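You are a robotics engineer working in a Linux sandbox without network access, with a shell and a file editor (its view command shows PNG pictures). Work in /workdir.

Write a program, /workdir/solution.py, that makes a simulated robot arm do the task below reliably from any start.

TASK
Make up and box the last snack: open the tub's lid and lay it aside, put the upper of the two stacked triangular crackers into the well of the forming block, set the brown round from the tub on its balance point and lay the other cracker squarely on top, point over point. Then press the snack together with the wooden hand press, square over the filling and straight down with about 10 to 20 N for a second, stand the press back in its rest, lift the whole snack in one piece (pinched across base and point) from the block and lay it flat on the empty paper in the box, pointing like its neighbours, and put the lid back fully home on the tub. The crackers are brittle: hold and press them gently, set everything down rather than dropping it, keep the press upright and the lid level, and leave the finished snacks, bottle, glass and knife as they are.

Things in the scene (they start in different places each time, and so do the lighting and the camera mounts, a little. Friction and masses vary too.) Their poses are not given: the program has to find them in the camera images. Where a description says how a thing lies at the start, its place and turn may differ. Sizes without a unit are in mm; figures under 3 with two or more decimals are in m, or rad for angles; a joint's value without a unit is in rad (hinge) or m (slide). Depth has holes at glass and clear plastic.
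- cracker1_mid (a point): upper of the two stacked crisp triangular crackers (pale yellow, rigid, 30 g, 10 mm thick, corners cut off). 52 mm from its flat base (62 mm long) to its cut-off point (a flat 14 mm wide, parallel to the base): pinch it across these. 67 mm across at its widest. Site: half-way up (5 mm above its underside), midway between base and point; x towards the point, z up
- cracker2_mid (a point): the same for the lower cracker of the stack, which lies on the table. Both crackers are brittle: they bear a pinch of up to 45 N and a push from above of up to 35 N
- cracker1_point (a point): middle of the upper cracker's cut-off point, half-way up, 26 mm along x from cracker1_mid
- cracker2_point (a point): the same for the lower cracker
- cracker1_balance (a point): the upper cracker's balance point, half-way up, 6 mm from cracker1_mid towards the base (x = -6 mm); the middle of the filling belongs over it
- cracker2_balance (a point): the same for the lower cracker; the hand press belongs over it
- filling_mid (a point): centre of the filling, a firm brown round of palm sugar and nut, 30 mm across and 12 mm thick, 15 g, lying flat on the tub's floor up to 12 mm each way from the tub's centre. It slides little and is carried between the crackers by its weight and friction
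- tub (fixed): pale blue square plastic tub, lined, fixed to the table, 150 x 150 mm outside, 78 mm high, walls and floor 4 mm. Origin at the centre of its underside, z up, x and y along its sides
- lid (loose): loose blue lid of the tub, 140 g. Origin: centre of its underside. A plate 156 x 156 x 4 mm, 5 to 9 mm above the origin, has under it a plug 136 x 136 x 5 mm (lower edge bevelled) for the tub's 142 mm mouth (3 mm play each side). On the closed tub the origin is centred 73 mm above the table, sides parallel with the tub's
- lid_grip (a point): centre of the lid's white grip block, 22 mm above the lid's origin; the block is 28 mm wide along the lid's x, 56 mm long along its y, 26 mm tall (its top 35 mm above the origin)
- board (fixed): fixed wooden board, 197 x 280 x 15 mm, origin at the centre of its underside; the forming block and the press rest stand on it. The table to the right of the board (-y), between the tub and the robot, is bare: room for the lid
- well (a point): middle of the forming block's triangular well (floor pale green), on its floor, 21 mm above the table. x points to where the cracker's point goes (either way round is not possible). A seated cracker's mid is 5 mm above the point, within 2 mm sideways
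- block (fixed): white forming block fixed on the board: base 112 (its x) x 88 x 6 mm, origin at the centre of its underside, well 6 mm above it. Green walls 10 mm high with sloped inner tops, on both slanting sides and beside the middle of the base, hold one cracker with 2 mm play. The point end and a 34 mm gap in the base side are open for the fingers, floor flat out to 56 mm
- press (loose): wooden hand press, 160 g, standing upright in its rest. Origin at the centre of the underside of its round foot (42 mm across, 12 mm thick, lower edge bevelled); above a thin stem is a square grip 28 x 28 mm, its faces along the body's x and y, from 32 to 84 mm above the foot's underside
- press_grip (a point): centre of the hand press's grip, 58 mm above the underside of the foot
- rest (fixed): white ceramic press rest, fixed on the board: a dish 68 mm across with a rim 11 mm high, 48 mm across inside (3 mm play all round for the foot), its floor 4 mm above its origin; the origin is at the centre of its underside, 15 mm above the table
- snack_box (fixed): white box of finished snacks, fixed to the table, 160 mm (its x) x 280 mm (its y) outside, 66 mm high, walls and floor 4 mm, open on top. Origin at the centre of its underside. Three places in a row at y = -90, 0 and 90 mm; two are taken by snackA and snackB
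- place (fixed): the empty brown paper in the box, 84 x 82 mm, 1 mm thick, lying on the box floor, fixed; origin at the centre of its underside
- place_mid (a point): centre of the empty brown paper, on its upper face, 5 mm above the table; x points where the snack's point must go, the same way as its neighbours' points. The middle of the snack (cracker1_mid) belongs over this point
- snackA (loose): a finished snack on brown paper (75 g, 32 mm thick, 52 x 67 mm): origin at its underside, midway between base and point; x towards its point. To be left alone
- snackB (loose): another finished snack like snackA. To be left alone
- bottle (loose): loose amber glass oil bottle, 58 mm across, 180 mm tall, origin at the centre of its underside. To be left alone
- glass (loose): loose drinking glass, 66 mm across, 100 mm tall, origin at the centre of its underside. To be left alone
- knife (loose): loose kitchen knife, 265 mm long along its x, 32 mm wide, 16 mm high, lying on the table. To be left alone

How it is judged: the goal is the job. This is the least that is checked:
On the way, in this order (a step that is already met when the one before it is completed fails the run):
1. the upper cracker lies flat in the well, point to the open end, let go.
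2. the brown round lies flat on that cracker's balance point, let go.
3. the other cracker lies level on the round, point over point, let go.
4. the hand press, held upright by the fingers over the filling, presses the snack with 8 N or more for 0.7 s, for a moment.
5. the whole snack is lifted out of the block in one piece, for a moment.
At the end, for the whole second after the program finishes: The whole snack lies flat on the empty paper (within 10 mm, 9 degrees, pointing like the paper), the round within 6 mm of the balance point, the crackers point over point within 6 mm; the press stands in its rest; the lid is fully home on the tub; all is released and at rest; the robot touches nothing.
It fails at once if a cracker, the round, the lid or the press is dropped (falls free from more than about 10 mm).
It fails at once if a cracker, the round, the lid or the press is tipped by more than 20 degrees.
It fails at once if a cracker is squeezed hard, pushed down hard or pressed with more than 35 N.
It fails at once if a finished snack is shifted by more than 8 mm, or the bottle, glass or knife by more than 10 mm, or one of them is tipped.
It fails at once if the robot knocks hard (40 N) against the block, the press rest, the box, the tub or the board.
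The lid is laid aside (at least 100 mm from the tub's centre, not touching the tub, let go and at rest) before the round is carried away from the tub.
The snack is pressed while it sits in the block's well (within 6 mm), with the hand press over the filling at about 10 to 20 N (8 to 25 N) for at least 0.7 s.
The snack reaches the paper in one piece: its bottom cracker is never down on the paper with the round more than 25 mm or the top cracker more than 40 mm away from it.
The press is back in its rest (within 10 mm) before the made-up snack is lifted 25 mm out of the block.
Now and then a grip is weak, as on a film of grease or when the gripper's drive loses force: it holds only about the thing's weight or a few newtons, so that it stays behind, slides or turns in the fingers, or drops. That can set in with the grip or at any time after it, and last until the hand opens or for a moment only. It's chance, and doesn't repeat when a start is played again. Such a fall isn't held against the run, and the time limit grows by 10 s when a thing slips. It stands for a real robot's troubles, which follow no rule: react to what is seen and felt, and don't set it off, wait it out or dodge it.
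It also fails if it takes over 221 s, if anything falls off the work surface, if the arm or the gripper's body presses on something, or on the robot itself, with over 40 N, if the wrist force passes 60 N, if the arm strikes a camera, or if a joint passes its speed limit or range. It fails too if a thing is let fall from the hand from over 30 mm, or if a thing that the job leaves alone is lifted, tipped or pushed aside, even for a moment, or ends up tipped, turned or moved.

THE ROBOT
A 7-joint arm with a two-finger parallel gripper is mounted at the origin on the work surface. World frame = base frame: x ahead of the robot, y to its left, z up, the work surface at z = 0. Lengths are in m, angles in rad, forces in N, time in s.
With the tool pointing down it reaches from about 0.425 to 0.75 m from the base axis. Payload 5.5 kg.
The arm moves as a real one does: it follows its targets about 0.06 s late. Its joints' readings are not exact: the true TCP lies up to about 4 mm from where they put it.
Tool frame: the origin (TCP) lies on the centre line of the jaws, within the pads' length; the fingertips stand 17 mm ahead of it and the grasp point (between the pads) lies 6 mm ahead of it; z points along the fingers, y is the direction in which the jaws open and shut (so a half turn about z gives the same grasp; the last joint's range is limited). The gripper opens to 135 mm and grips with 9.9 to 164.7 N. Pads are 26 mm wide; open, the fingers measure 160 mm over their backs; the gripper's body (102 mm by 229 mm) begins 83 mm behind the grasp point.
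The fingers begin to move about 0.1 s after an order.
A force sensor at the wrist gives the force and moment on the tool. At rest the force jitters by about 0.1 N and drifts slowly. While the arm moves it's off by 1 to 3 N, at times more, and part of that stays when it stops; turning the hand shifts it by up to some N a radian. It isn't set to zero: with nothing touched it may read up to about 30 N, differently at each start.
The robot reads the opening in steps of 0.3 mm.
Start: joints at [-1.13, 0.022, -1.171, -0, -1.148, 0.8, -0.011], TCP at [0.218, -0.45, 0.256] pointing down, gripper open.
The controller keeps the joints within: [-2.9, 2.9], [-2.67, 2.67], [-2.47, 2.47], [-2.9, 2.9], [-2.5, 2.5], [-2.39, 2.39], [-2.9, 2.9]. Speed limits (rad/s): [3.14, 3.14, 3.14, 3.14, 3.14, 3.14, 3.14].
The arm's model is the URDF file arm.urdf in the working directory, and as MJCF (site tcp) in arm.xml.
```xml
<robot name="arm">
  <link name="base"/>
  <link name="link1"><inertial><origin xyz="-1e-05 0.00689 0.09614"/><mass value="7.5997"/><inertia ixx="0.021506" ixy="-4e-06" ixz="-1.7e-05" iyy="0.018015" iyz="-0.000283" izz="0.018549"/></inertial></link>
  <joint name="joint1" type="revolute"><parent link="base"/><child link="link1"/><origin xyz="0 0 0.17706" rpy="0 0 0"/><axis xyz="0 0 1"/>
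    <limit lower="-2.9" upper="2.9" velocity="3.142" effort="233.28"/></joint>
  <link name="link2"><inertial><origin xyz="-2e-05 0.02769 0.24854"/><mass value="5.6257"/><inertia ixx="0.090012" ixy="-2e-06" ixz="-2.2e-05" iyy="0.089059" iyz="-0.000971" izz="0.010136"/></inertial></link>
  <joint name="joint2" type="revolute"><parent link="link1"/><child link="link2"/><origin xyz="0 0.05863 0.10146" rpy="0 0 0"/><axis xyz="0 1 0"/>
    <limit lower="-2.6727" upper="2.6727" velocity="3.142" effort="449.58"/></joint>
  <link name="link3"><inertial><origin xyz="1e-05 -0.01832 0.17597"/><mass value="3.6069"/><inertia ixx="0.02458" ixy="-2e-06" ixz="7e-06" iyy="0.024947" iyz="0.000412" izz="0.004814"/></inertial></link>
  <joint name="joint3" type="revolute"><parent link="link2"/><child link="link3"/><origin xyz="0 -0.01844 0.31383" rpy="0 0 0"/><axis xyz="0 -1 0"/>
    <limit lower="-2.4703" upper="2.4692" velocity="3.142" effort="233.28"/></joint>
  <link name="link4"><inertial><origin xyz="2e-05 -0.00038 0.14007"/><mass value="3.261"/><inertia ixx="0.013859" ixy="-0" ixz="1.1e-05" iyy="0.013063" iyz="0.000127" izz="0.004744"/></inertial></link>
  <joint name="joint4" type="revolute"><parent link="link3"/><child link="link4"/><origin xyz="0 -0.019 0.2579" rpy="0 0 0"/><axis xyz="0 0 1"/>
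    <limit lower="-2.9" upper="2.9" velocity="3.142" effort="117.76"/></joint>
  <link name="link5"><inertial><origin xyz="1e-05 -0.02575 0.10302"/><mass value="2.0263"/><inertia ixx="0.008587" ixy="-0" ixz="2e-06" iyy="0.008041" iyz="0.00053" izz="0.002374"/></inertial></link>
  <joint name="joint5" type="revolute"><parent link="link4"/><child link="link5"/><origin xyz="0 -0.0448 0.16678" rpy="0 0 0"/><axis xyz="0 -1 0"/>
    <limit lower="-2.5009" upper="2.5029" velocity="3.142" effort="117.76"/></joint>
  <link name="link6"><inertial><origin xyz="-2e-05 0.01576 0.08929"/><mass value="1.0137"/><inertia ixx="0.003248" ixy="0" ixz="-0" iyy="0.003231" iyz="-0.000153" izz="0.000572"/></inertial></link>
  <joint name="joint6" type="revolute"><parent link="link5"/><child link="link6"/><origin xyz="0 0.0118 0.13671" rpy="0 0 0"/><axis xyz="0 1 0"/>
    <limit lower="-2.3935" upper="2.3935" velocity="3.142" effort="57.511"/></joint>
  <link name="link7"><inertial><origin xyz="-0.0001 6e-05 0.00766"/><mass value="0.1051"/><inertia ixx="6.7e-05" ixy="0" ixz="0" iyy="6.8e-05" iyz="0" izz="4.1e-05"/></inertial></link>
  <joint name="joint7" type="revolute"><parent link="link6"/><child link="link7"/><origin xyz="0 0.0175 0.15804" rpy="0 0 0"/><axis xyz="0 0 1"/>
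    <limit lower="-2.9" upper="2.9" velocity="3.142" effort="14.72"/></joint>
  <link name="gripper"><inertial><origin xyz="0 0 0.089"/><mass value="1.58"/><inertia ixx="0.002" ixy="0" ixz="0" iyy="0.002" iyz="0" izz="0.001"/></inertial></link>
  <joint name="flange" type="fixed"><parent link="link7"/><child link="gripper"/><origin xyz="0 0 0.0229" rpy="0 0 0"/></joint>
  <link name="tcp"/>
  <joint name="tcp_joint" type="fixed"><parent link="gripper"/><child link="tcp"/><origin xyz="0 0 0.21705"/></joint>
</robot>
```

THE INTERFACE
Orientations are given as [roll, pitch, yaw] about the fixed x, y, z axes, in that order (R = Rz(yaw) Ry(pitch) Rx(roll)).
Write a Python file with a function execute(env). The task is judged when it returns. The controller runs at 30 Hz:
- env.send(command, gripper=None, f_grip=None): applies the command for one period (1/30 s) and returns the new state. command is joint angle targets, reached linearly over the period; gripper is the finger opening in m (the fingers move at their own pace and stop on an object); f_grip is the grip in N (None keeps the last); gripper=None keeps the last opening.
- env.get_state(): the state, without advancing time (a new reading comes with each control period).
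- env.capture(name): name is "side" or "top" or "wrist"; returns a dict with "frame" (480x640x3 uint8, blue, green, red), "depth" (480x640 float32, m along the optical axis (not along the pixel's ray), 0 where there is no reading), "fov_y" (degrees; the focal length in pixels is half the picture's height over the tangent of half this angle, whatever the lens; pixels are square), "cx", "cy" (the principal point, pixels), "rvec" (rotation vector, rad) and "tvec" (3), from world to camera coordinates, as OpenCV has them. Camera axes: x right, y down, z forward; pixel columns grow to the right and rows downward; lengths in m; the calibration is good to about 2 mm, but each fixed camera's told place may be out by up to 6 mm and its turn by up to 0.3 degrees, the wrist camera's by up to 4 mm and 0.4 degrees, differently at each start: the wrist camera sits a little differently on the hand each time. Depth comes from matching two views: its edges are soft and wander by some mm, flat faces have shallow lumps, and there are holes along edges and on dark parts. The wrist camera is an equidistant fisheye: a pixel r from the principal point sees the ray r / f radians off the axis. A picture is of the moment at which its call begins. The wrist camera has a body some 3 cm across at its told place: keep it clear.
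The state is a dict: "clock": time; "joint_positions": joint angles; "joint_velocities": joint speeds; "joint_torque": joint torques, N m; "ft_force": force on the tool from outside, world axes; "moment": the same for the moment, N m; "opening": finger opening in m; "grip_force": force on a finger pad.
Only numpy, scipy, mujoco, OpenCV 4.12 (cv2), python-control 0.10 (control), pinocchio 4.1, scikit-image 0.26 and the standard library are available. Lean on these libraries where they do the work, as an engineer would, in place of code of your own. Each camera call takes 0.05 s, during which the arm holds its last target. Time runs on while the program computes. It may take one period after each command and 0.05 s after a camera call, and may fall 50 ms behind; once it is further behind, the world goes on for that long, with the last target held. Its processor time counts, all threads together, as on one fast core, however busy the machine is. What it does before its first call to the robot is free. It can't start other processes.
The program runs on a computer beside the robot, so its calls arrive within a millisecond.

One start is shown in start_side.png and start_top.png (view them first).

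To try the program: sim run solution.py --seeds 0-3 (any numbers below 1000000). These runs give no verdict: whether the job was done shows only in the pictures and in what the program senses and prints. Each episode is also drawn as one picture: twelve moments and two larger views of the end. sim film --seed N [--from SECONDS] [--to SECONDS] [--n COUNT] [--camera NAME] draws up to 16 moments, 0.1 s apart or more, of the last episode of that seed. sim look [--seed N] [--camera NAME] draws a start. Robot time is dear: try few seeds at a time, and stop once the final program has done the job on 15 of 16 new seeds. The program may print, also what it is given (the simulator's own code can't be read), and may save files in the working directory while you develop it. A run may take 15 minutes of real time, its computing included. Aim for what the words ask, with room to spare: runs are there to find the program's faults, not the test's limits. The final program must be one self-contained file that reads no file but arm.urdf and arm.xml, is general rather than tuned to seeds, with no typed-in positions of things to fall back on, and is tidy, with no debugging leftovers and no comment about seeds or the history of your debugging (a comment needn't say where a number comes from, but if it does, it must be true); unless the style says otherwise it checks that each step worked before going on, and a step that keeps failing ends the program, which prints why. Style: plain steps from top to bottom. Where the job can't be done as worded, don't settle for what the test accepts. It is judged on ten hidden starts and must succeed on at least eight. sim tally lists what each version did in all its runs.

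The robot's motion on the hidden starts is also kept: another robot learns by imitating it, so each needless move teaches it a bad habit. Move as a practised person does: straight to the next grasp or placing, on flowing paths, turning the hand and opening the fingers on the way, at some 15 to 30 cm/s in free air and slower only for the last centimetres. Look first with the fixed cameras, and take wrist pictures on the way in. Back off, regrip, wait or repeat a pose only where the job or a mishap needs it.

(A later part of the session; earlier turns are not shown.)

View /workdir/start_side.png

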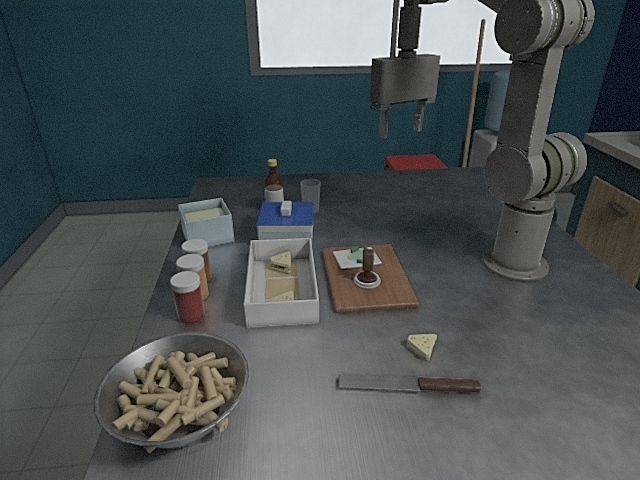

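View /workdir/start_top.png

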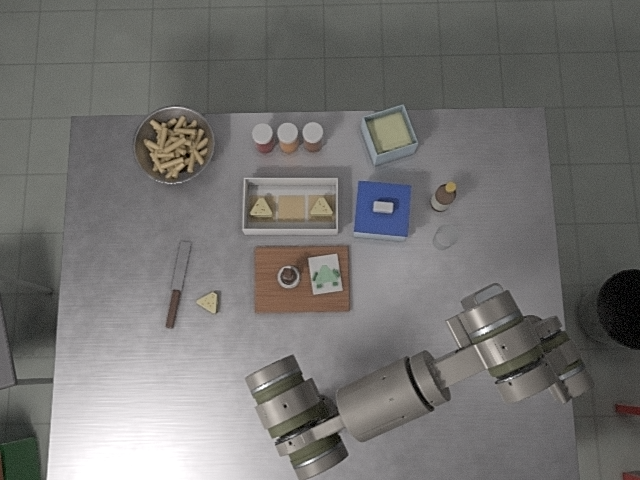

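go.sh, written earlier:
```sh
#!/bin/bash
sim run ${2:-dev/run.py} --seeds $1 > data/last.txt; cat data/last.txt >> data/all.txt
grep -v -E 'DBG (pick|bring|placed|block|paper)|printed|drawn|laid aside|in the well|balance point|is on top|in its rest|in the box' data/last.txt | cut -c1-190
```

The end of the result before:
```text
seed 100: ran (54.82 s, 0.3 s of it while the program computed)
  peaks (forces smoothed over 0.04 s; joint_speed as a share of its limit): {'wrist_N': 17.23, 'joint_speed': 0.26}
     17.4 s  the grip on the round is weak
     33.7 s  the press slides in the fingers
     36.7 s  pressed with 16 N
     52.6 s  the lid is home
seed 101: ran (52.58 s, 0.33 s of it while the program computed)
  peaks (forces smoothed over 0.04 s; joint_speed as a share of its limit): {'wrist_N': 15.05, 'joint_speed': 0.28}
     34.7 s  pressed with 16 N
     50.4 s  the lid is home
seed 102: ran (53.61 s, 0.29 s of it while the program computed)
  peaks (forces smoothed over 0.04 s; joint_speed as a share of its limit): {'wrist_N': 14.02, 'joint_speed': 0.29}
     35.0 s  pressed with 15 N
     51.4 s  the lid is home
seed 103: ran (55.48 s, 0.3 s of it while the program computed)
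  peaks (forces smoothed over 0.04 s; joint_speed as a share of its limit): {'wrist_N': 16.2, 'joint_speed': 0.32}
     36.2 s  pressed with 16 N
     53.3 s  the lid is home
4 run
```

```bash
cd /workdir && grep drawn data/f1.txt; cat > dev/ends.py <<'E'
import sys,glob,os,cv2,numpy as np
o=[]
for s in sys.argv[1:]:
    f=max(glob.glob('/workdir/pics/film_*_%s.png'%s),key=os.path.getmtime);im=cv2.imread(f)
    top=im[675:,600:];first=cv2.resize(im[:225,:300],(480,360));last=cv2.resize(im[450:675,900:],(480,360))
    c=cv2.resize(top[70:370,100:500],(960,720),interpolation=cv2.INTER_CUBIC)
    o.append(cv2.putText(c,s,(10,40),0,1.2,(0,255,255),3))
o+=[o[0]*0]*(len(o)%2)
cv2.imwrite('/workdir/pics/ends.png',np.vstack([np.hstack(o[i:i+2]) for i in range(0,len(o),2)]))
E
python dev/ends.py 100 101 102 103
```

View /workdir/pics/ends.png

```text
seed 100 drawn, picture: /workdir/pics/film_52_100.png
seed 101 drawn, picture: /workdir/pics/film_52_101.png
seed 102 drawn, picture: /workdir/pics/film_52_102.png
seed 103 drawn, picture: /workdir/pics/film_52_103.png
```

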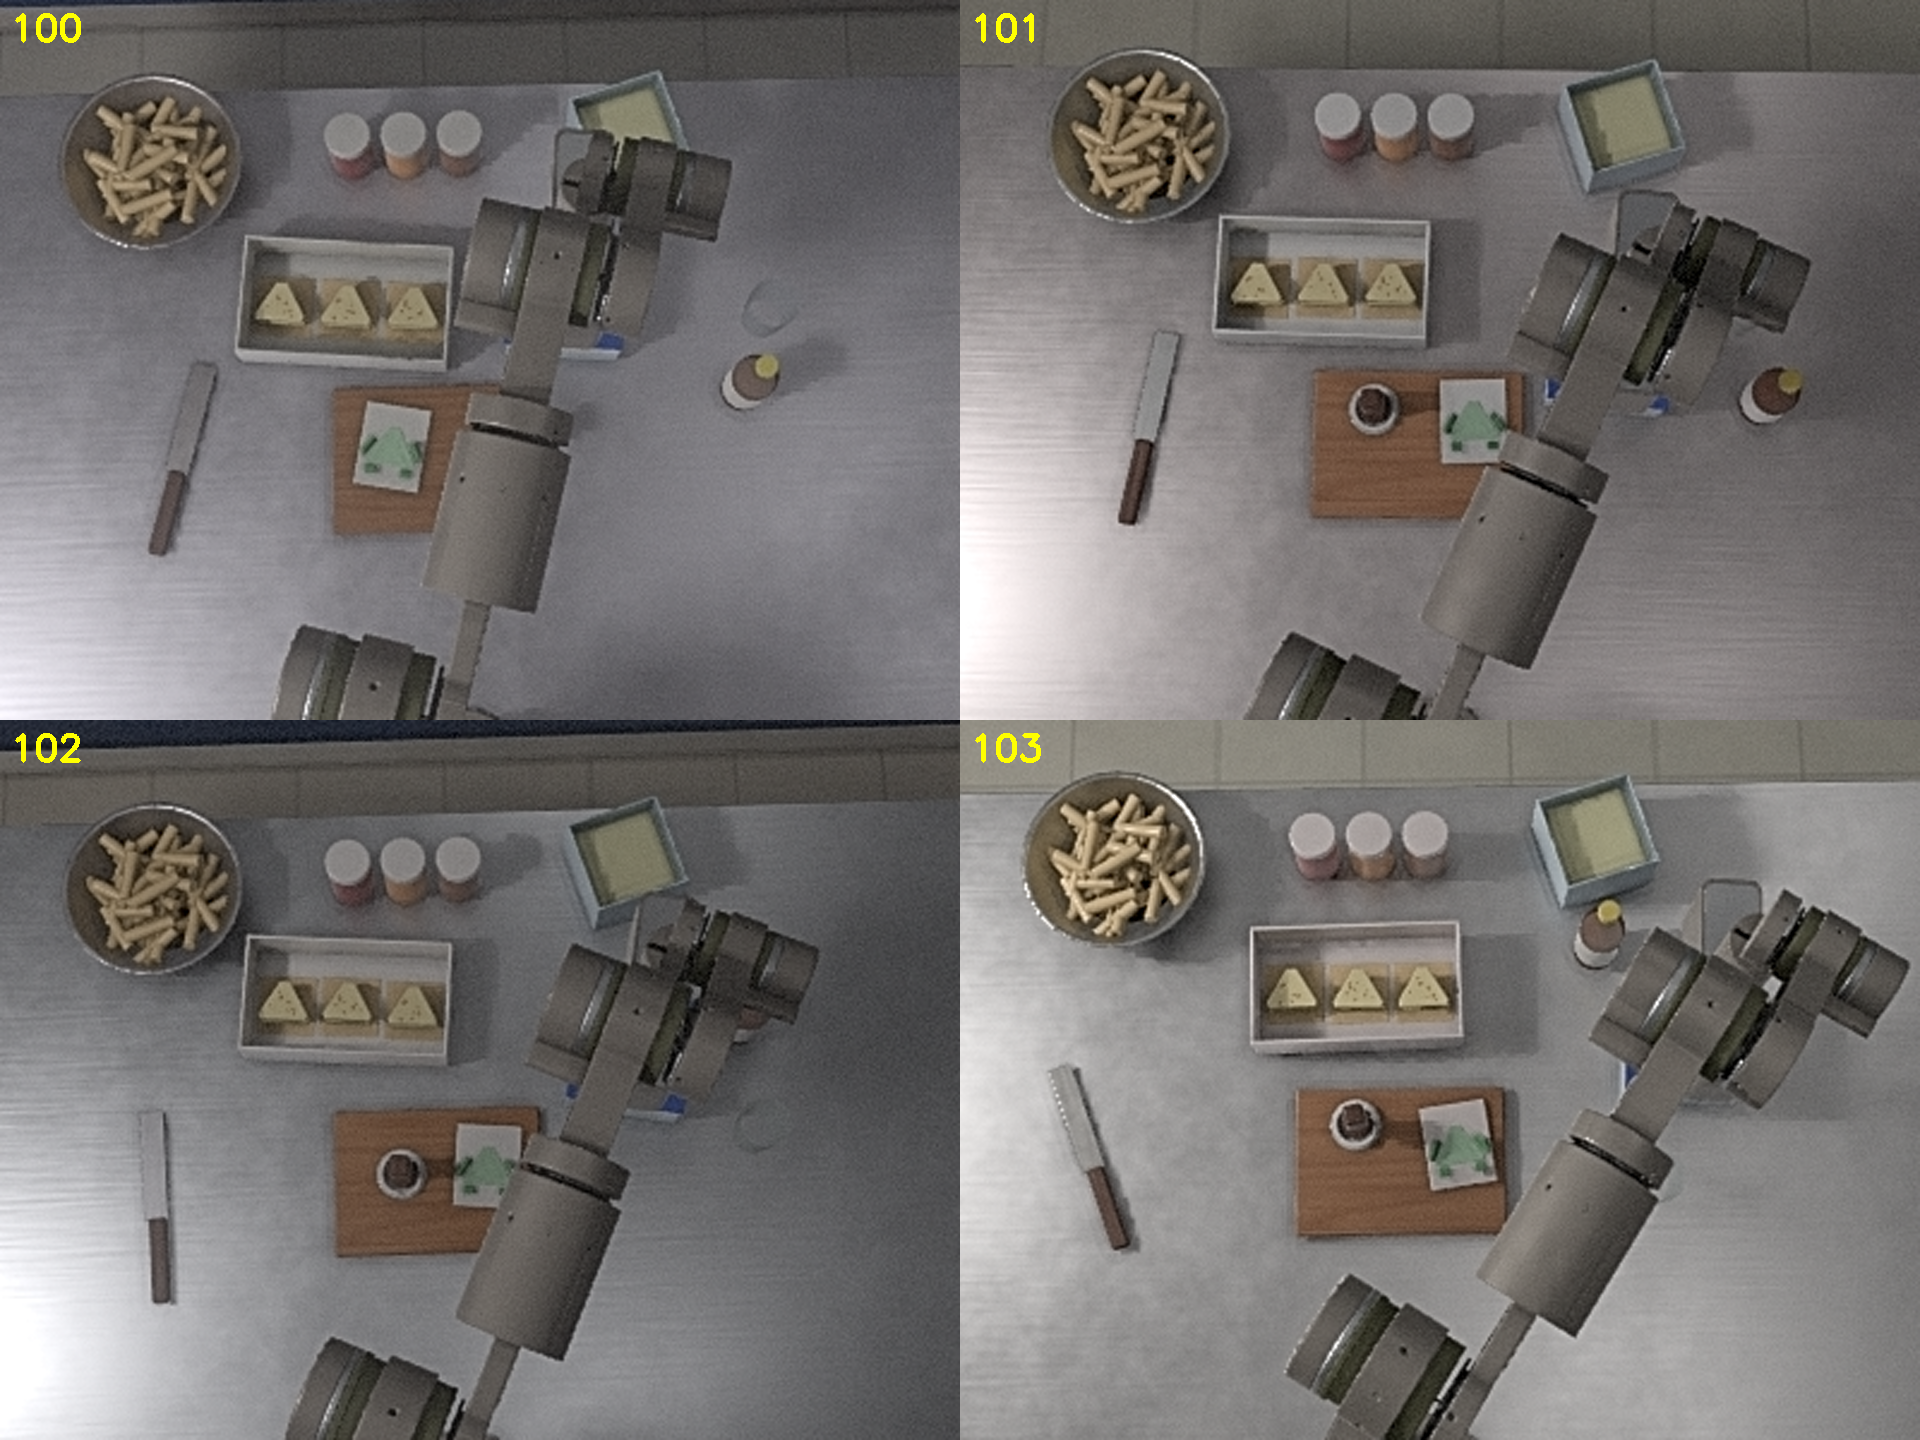

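```bash
cd /workdir && sim film --seed 100 --from 31 --to 46 --n 16 --camera wrist; sim run solution.py --seeds 104-107 | tee data/f2.txt | grep -v -E 'printed|drawn|laid aside|in the well|balance point|is on top|in its rest|in the box'; python dev/ends.py 104 105 106 107
```

```text
picture: /workdir/pics/part_2_100.png
seed 104: ran (56.29 s, 0.31 s of it while the program computed)
  peaks (forces smoothed over 0.04 s; joint_speed as a share of its limit): {'wrist_N': 27.26, 'joint_speed': 0.34}
     35.3 s  pressed with 16 N
     41.2 s  the grip on the snack is weak
     42.9 s  the grip on the snack is weak
     54.1 s  the lid is home
seed 105: ran (55.21 s, 0.31 s of it while the program computed)
  peaks (forces smoothed over 0.04 s; joint_speed as a share of its limit): {'wrist_N': 14.14, 'joint_speed': 0.3}
      4.3 s  the grip on the lid is weak
     36.3 s  pressed with 15 N
     53.0 s  the lid is home
seed 106: ran (59.11 s, 0.28 s of it while the program computed)
  peaks (forces smoothed over 0.04 s; joint_speed as a share of its limit): {'wrist_N': 16.9, 'joint_speed': 0.47}
     15.6 s  the round: it is not where it was expected
     17.6 s  the round is not yet where it belongs
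     27.6 s  the grip on the cracker is weak
     39.3 s  pressed with 17 N
     52.5 s  the grip on the lid is weak
     56.9 s  the lid is home
seed 107: ran (59.96 s, 0.31 s of it while the program computed)
  peaks (forces smoothed over 0.04 s; joint_speed as a share of its limit): {'wrist_N': 20.56, 'joint_speed': 0.27}
     21.3 s  the round is not yet where it belongs
     39.0 s  the press slides in the fingers
     42.0 s  pressed with 19 N
     57.7 s  the lid is home
4 run
```

View /workdir/pics/part_2_100.png

View /workdir/pics/ends.png

```bash
cd /workdir && sim film --seed 106 --from 14.5 --to 22 --n 16 --camera wrist; sim film --seed 107 --from 18 --to 28 --n 16 --camera wrist; sim film --seed 104 --from 39 --to 48 --n 16 --camera wrist
```

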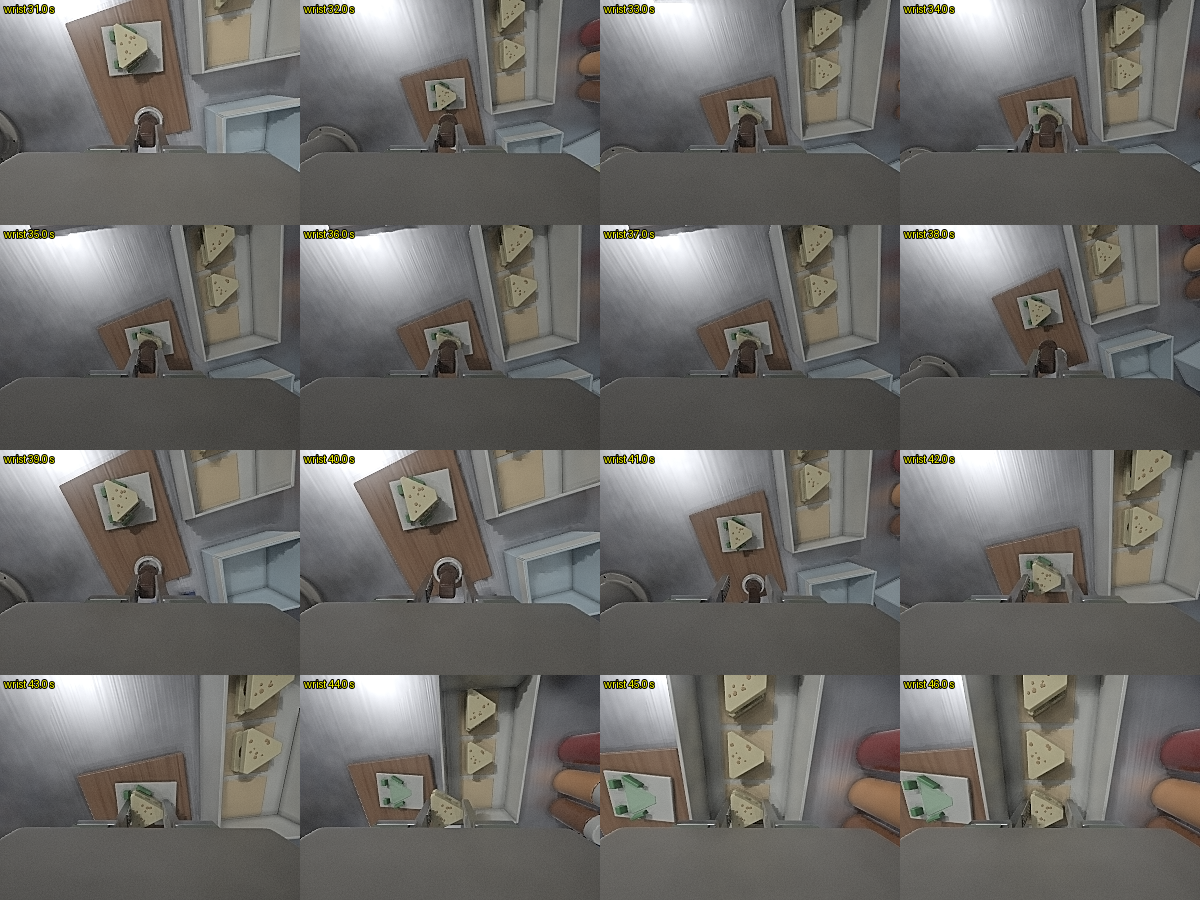

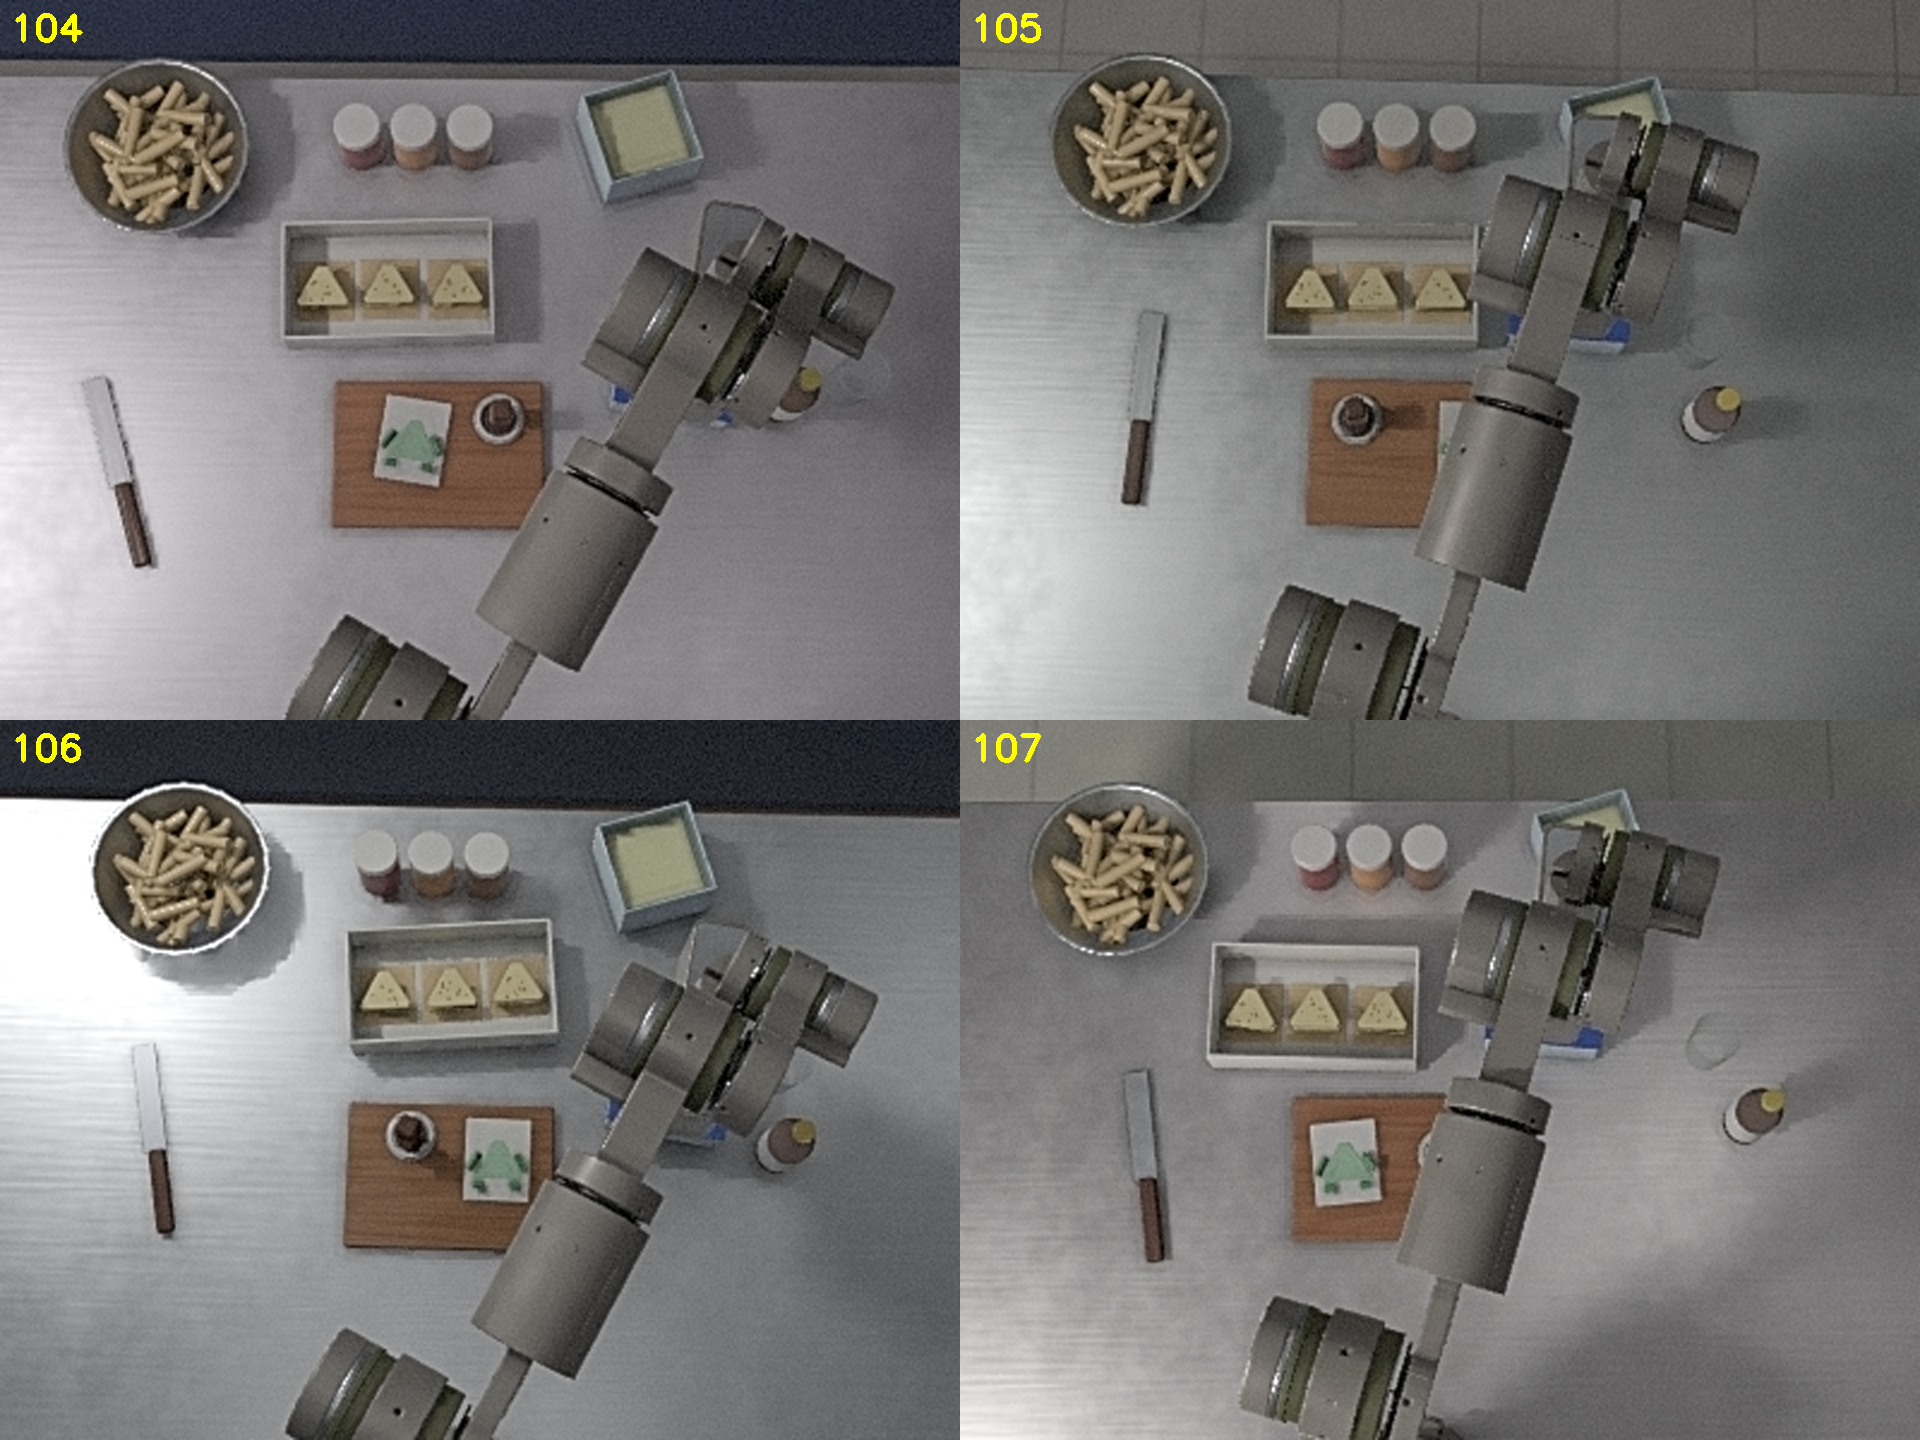

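```text
picture: /workdir/pics/part_3_106.png
picture: /workdir/pics/part_4_107.png
picture: /workdir/pics/part_5_104.png
```

View /workdir/pics/part_4_107.png

View /workdir/pics/part_5_104.png

```bash
cd /workdir && dev/go.sh 106-107
```

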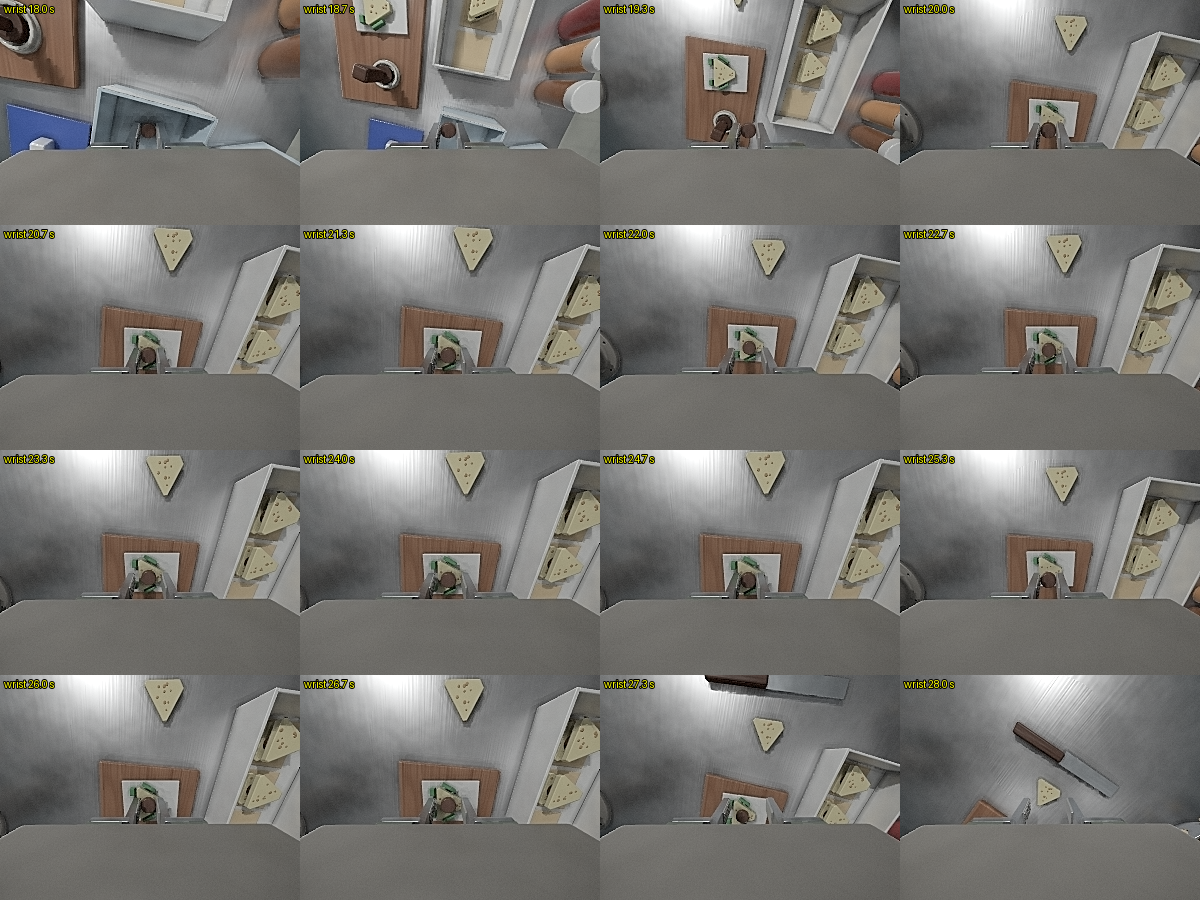

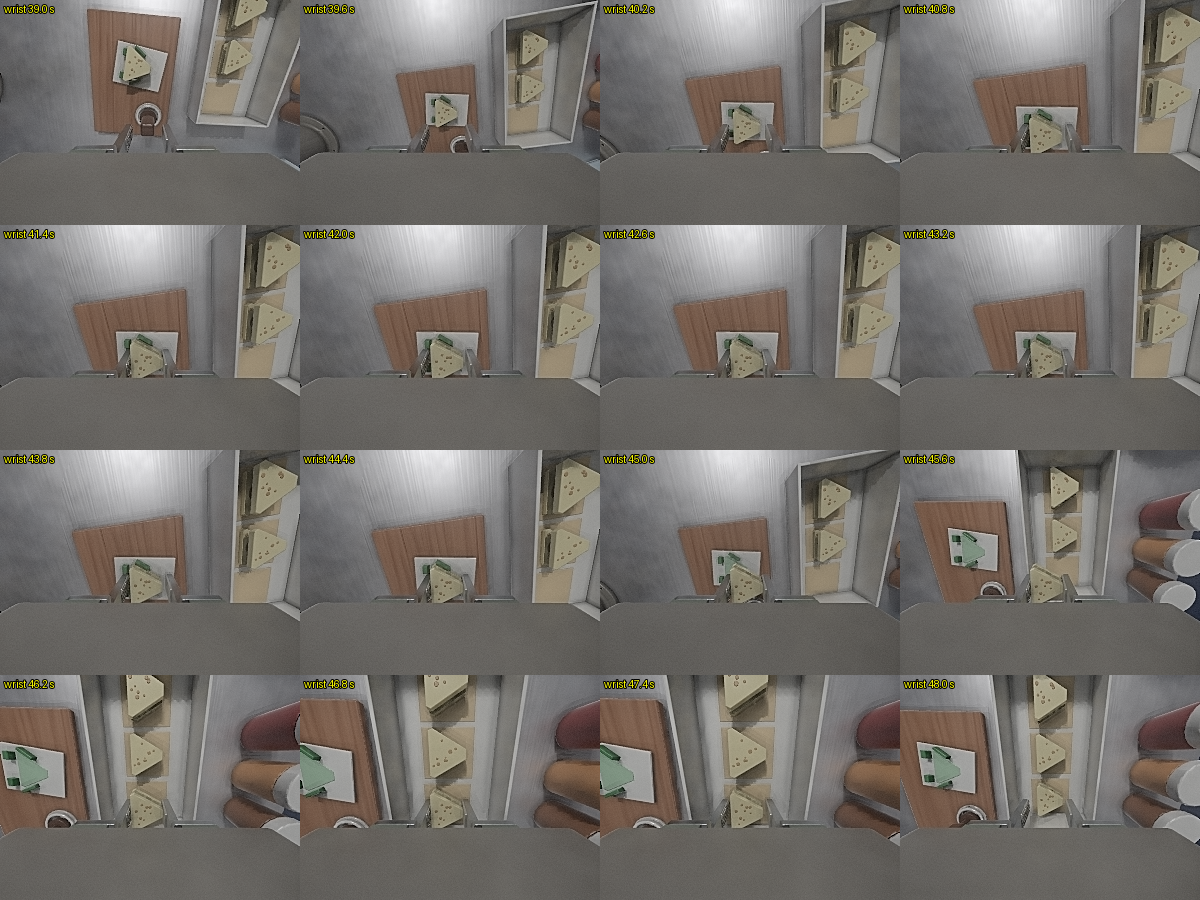

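```text
seed 106: ran (56.3 s, 0.5 s of it while the program computed)
  peaks (forces smoothed over 0.04 s; joint_speed as a share of its limit): {'wrist_N': 17.03, 'joint_speed': 0.49}
     15.8 s  the round: it is not where it was expected
     17.9 s  the round is not yet where it belongs
     38.1 s  pressed with 18 N
     54.1 s  the lid is home
    /workdir/data/run_225511_20337.pkl
seed 107: ran (52.05 s, 0.63 s of it while the program computed)
  peaks (forces smoothed over 0.04 s; joint_speed as a share of its limit): {'wrist_N': 15.77, 'joint_speed': 0.28}
     34.0 s  pressed with 16 N
     49.7 s  the lid is home
    /workdir/data/run_225509_20336.pkl
2 run
```

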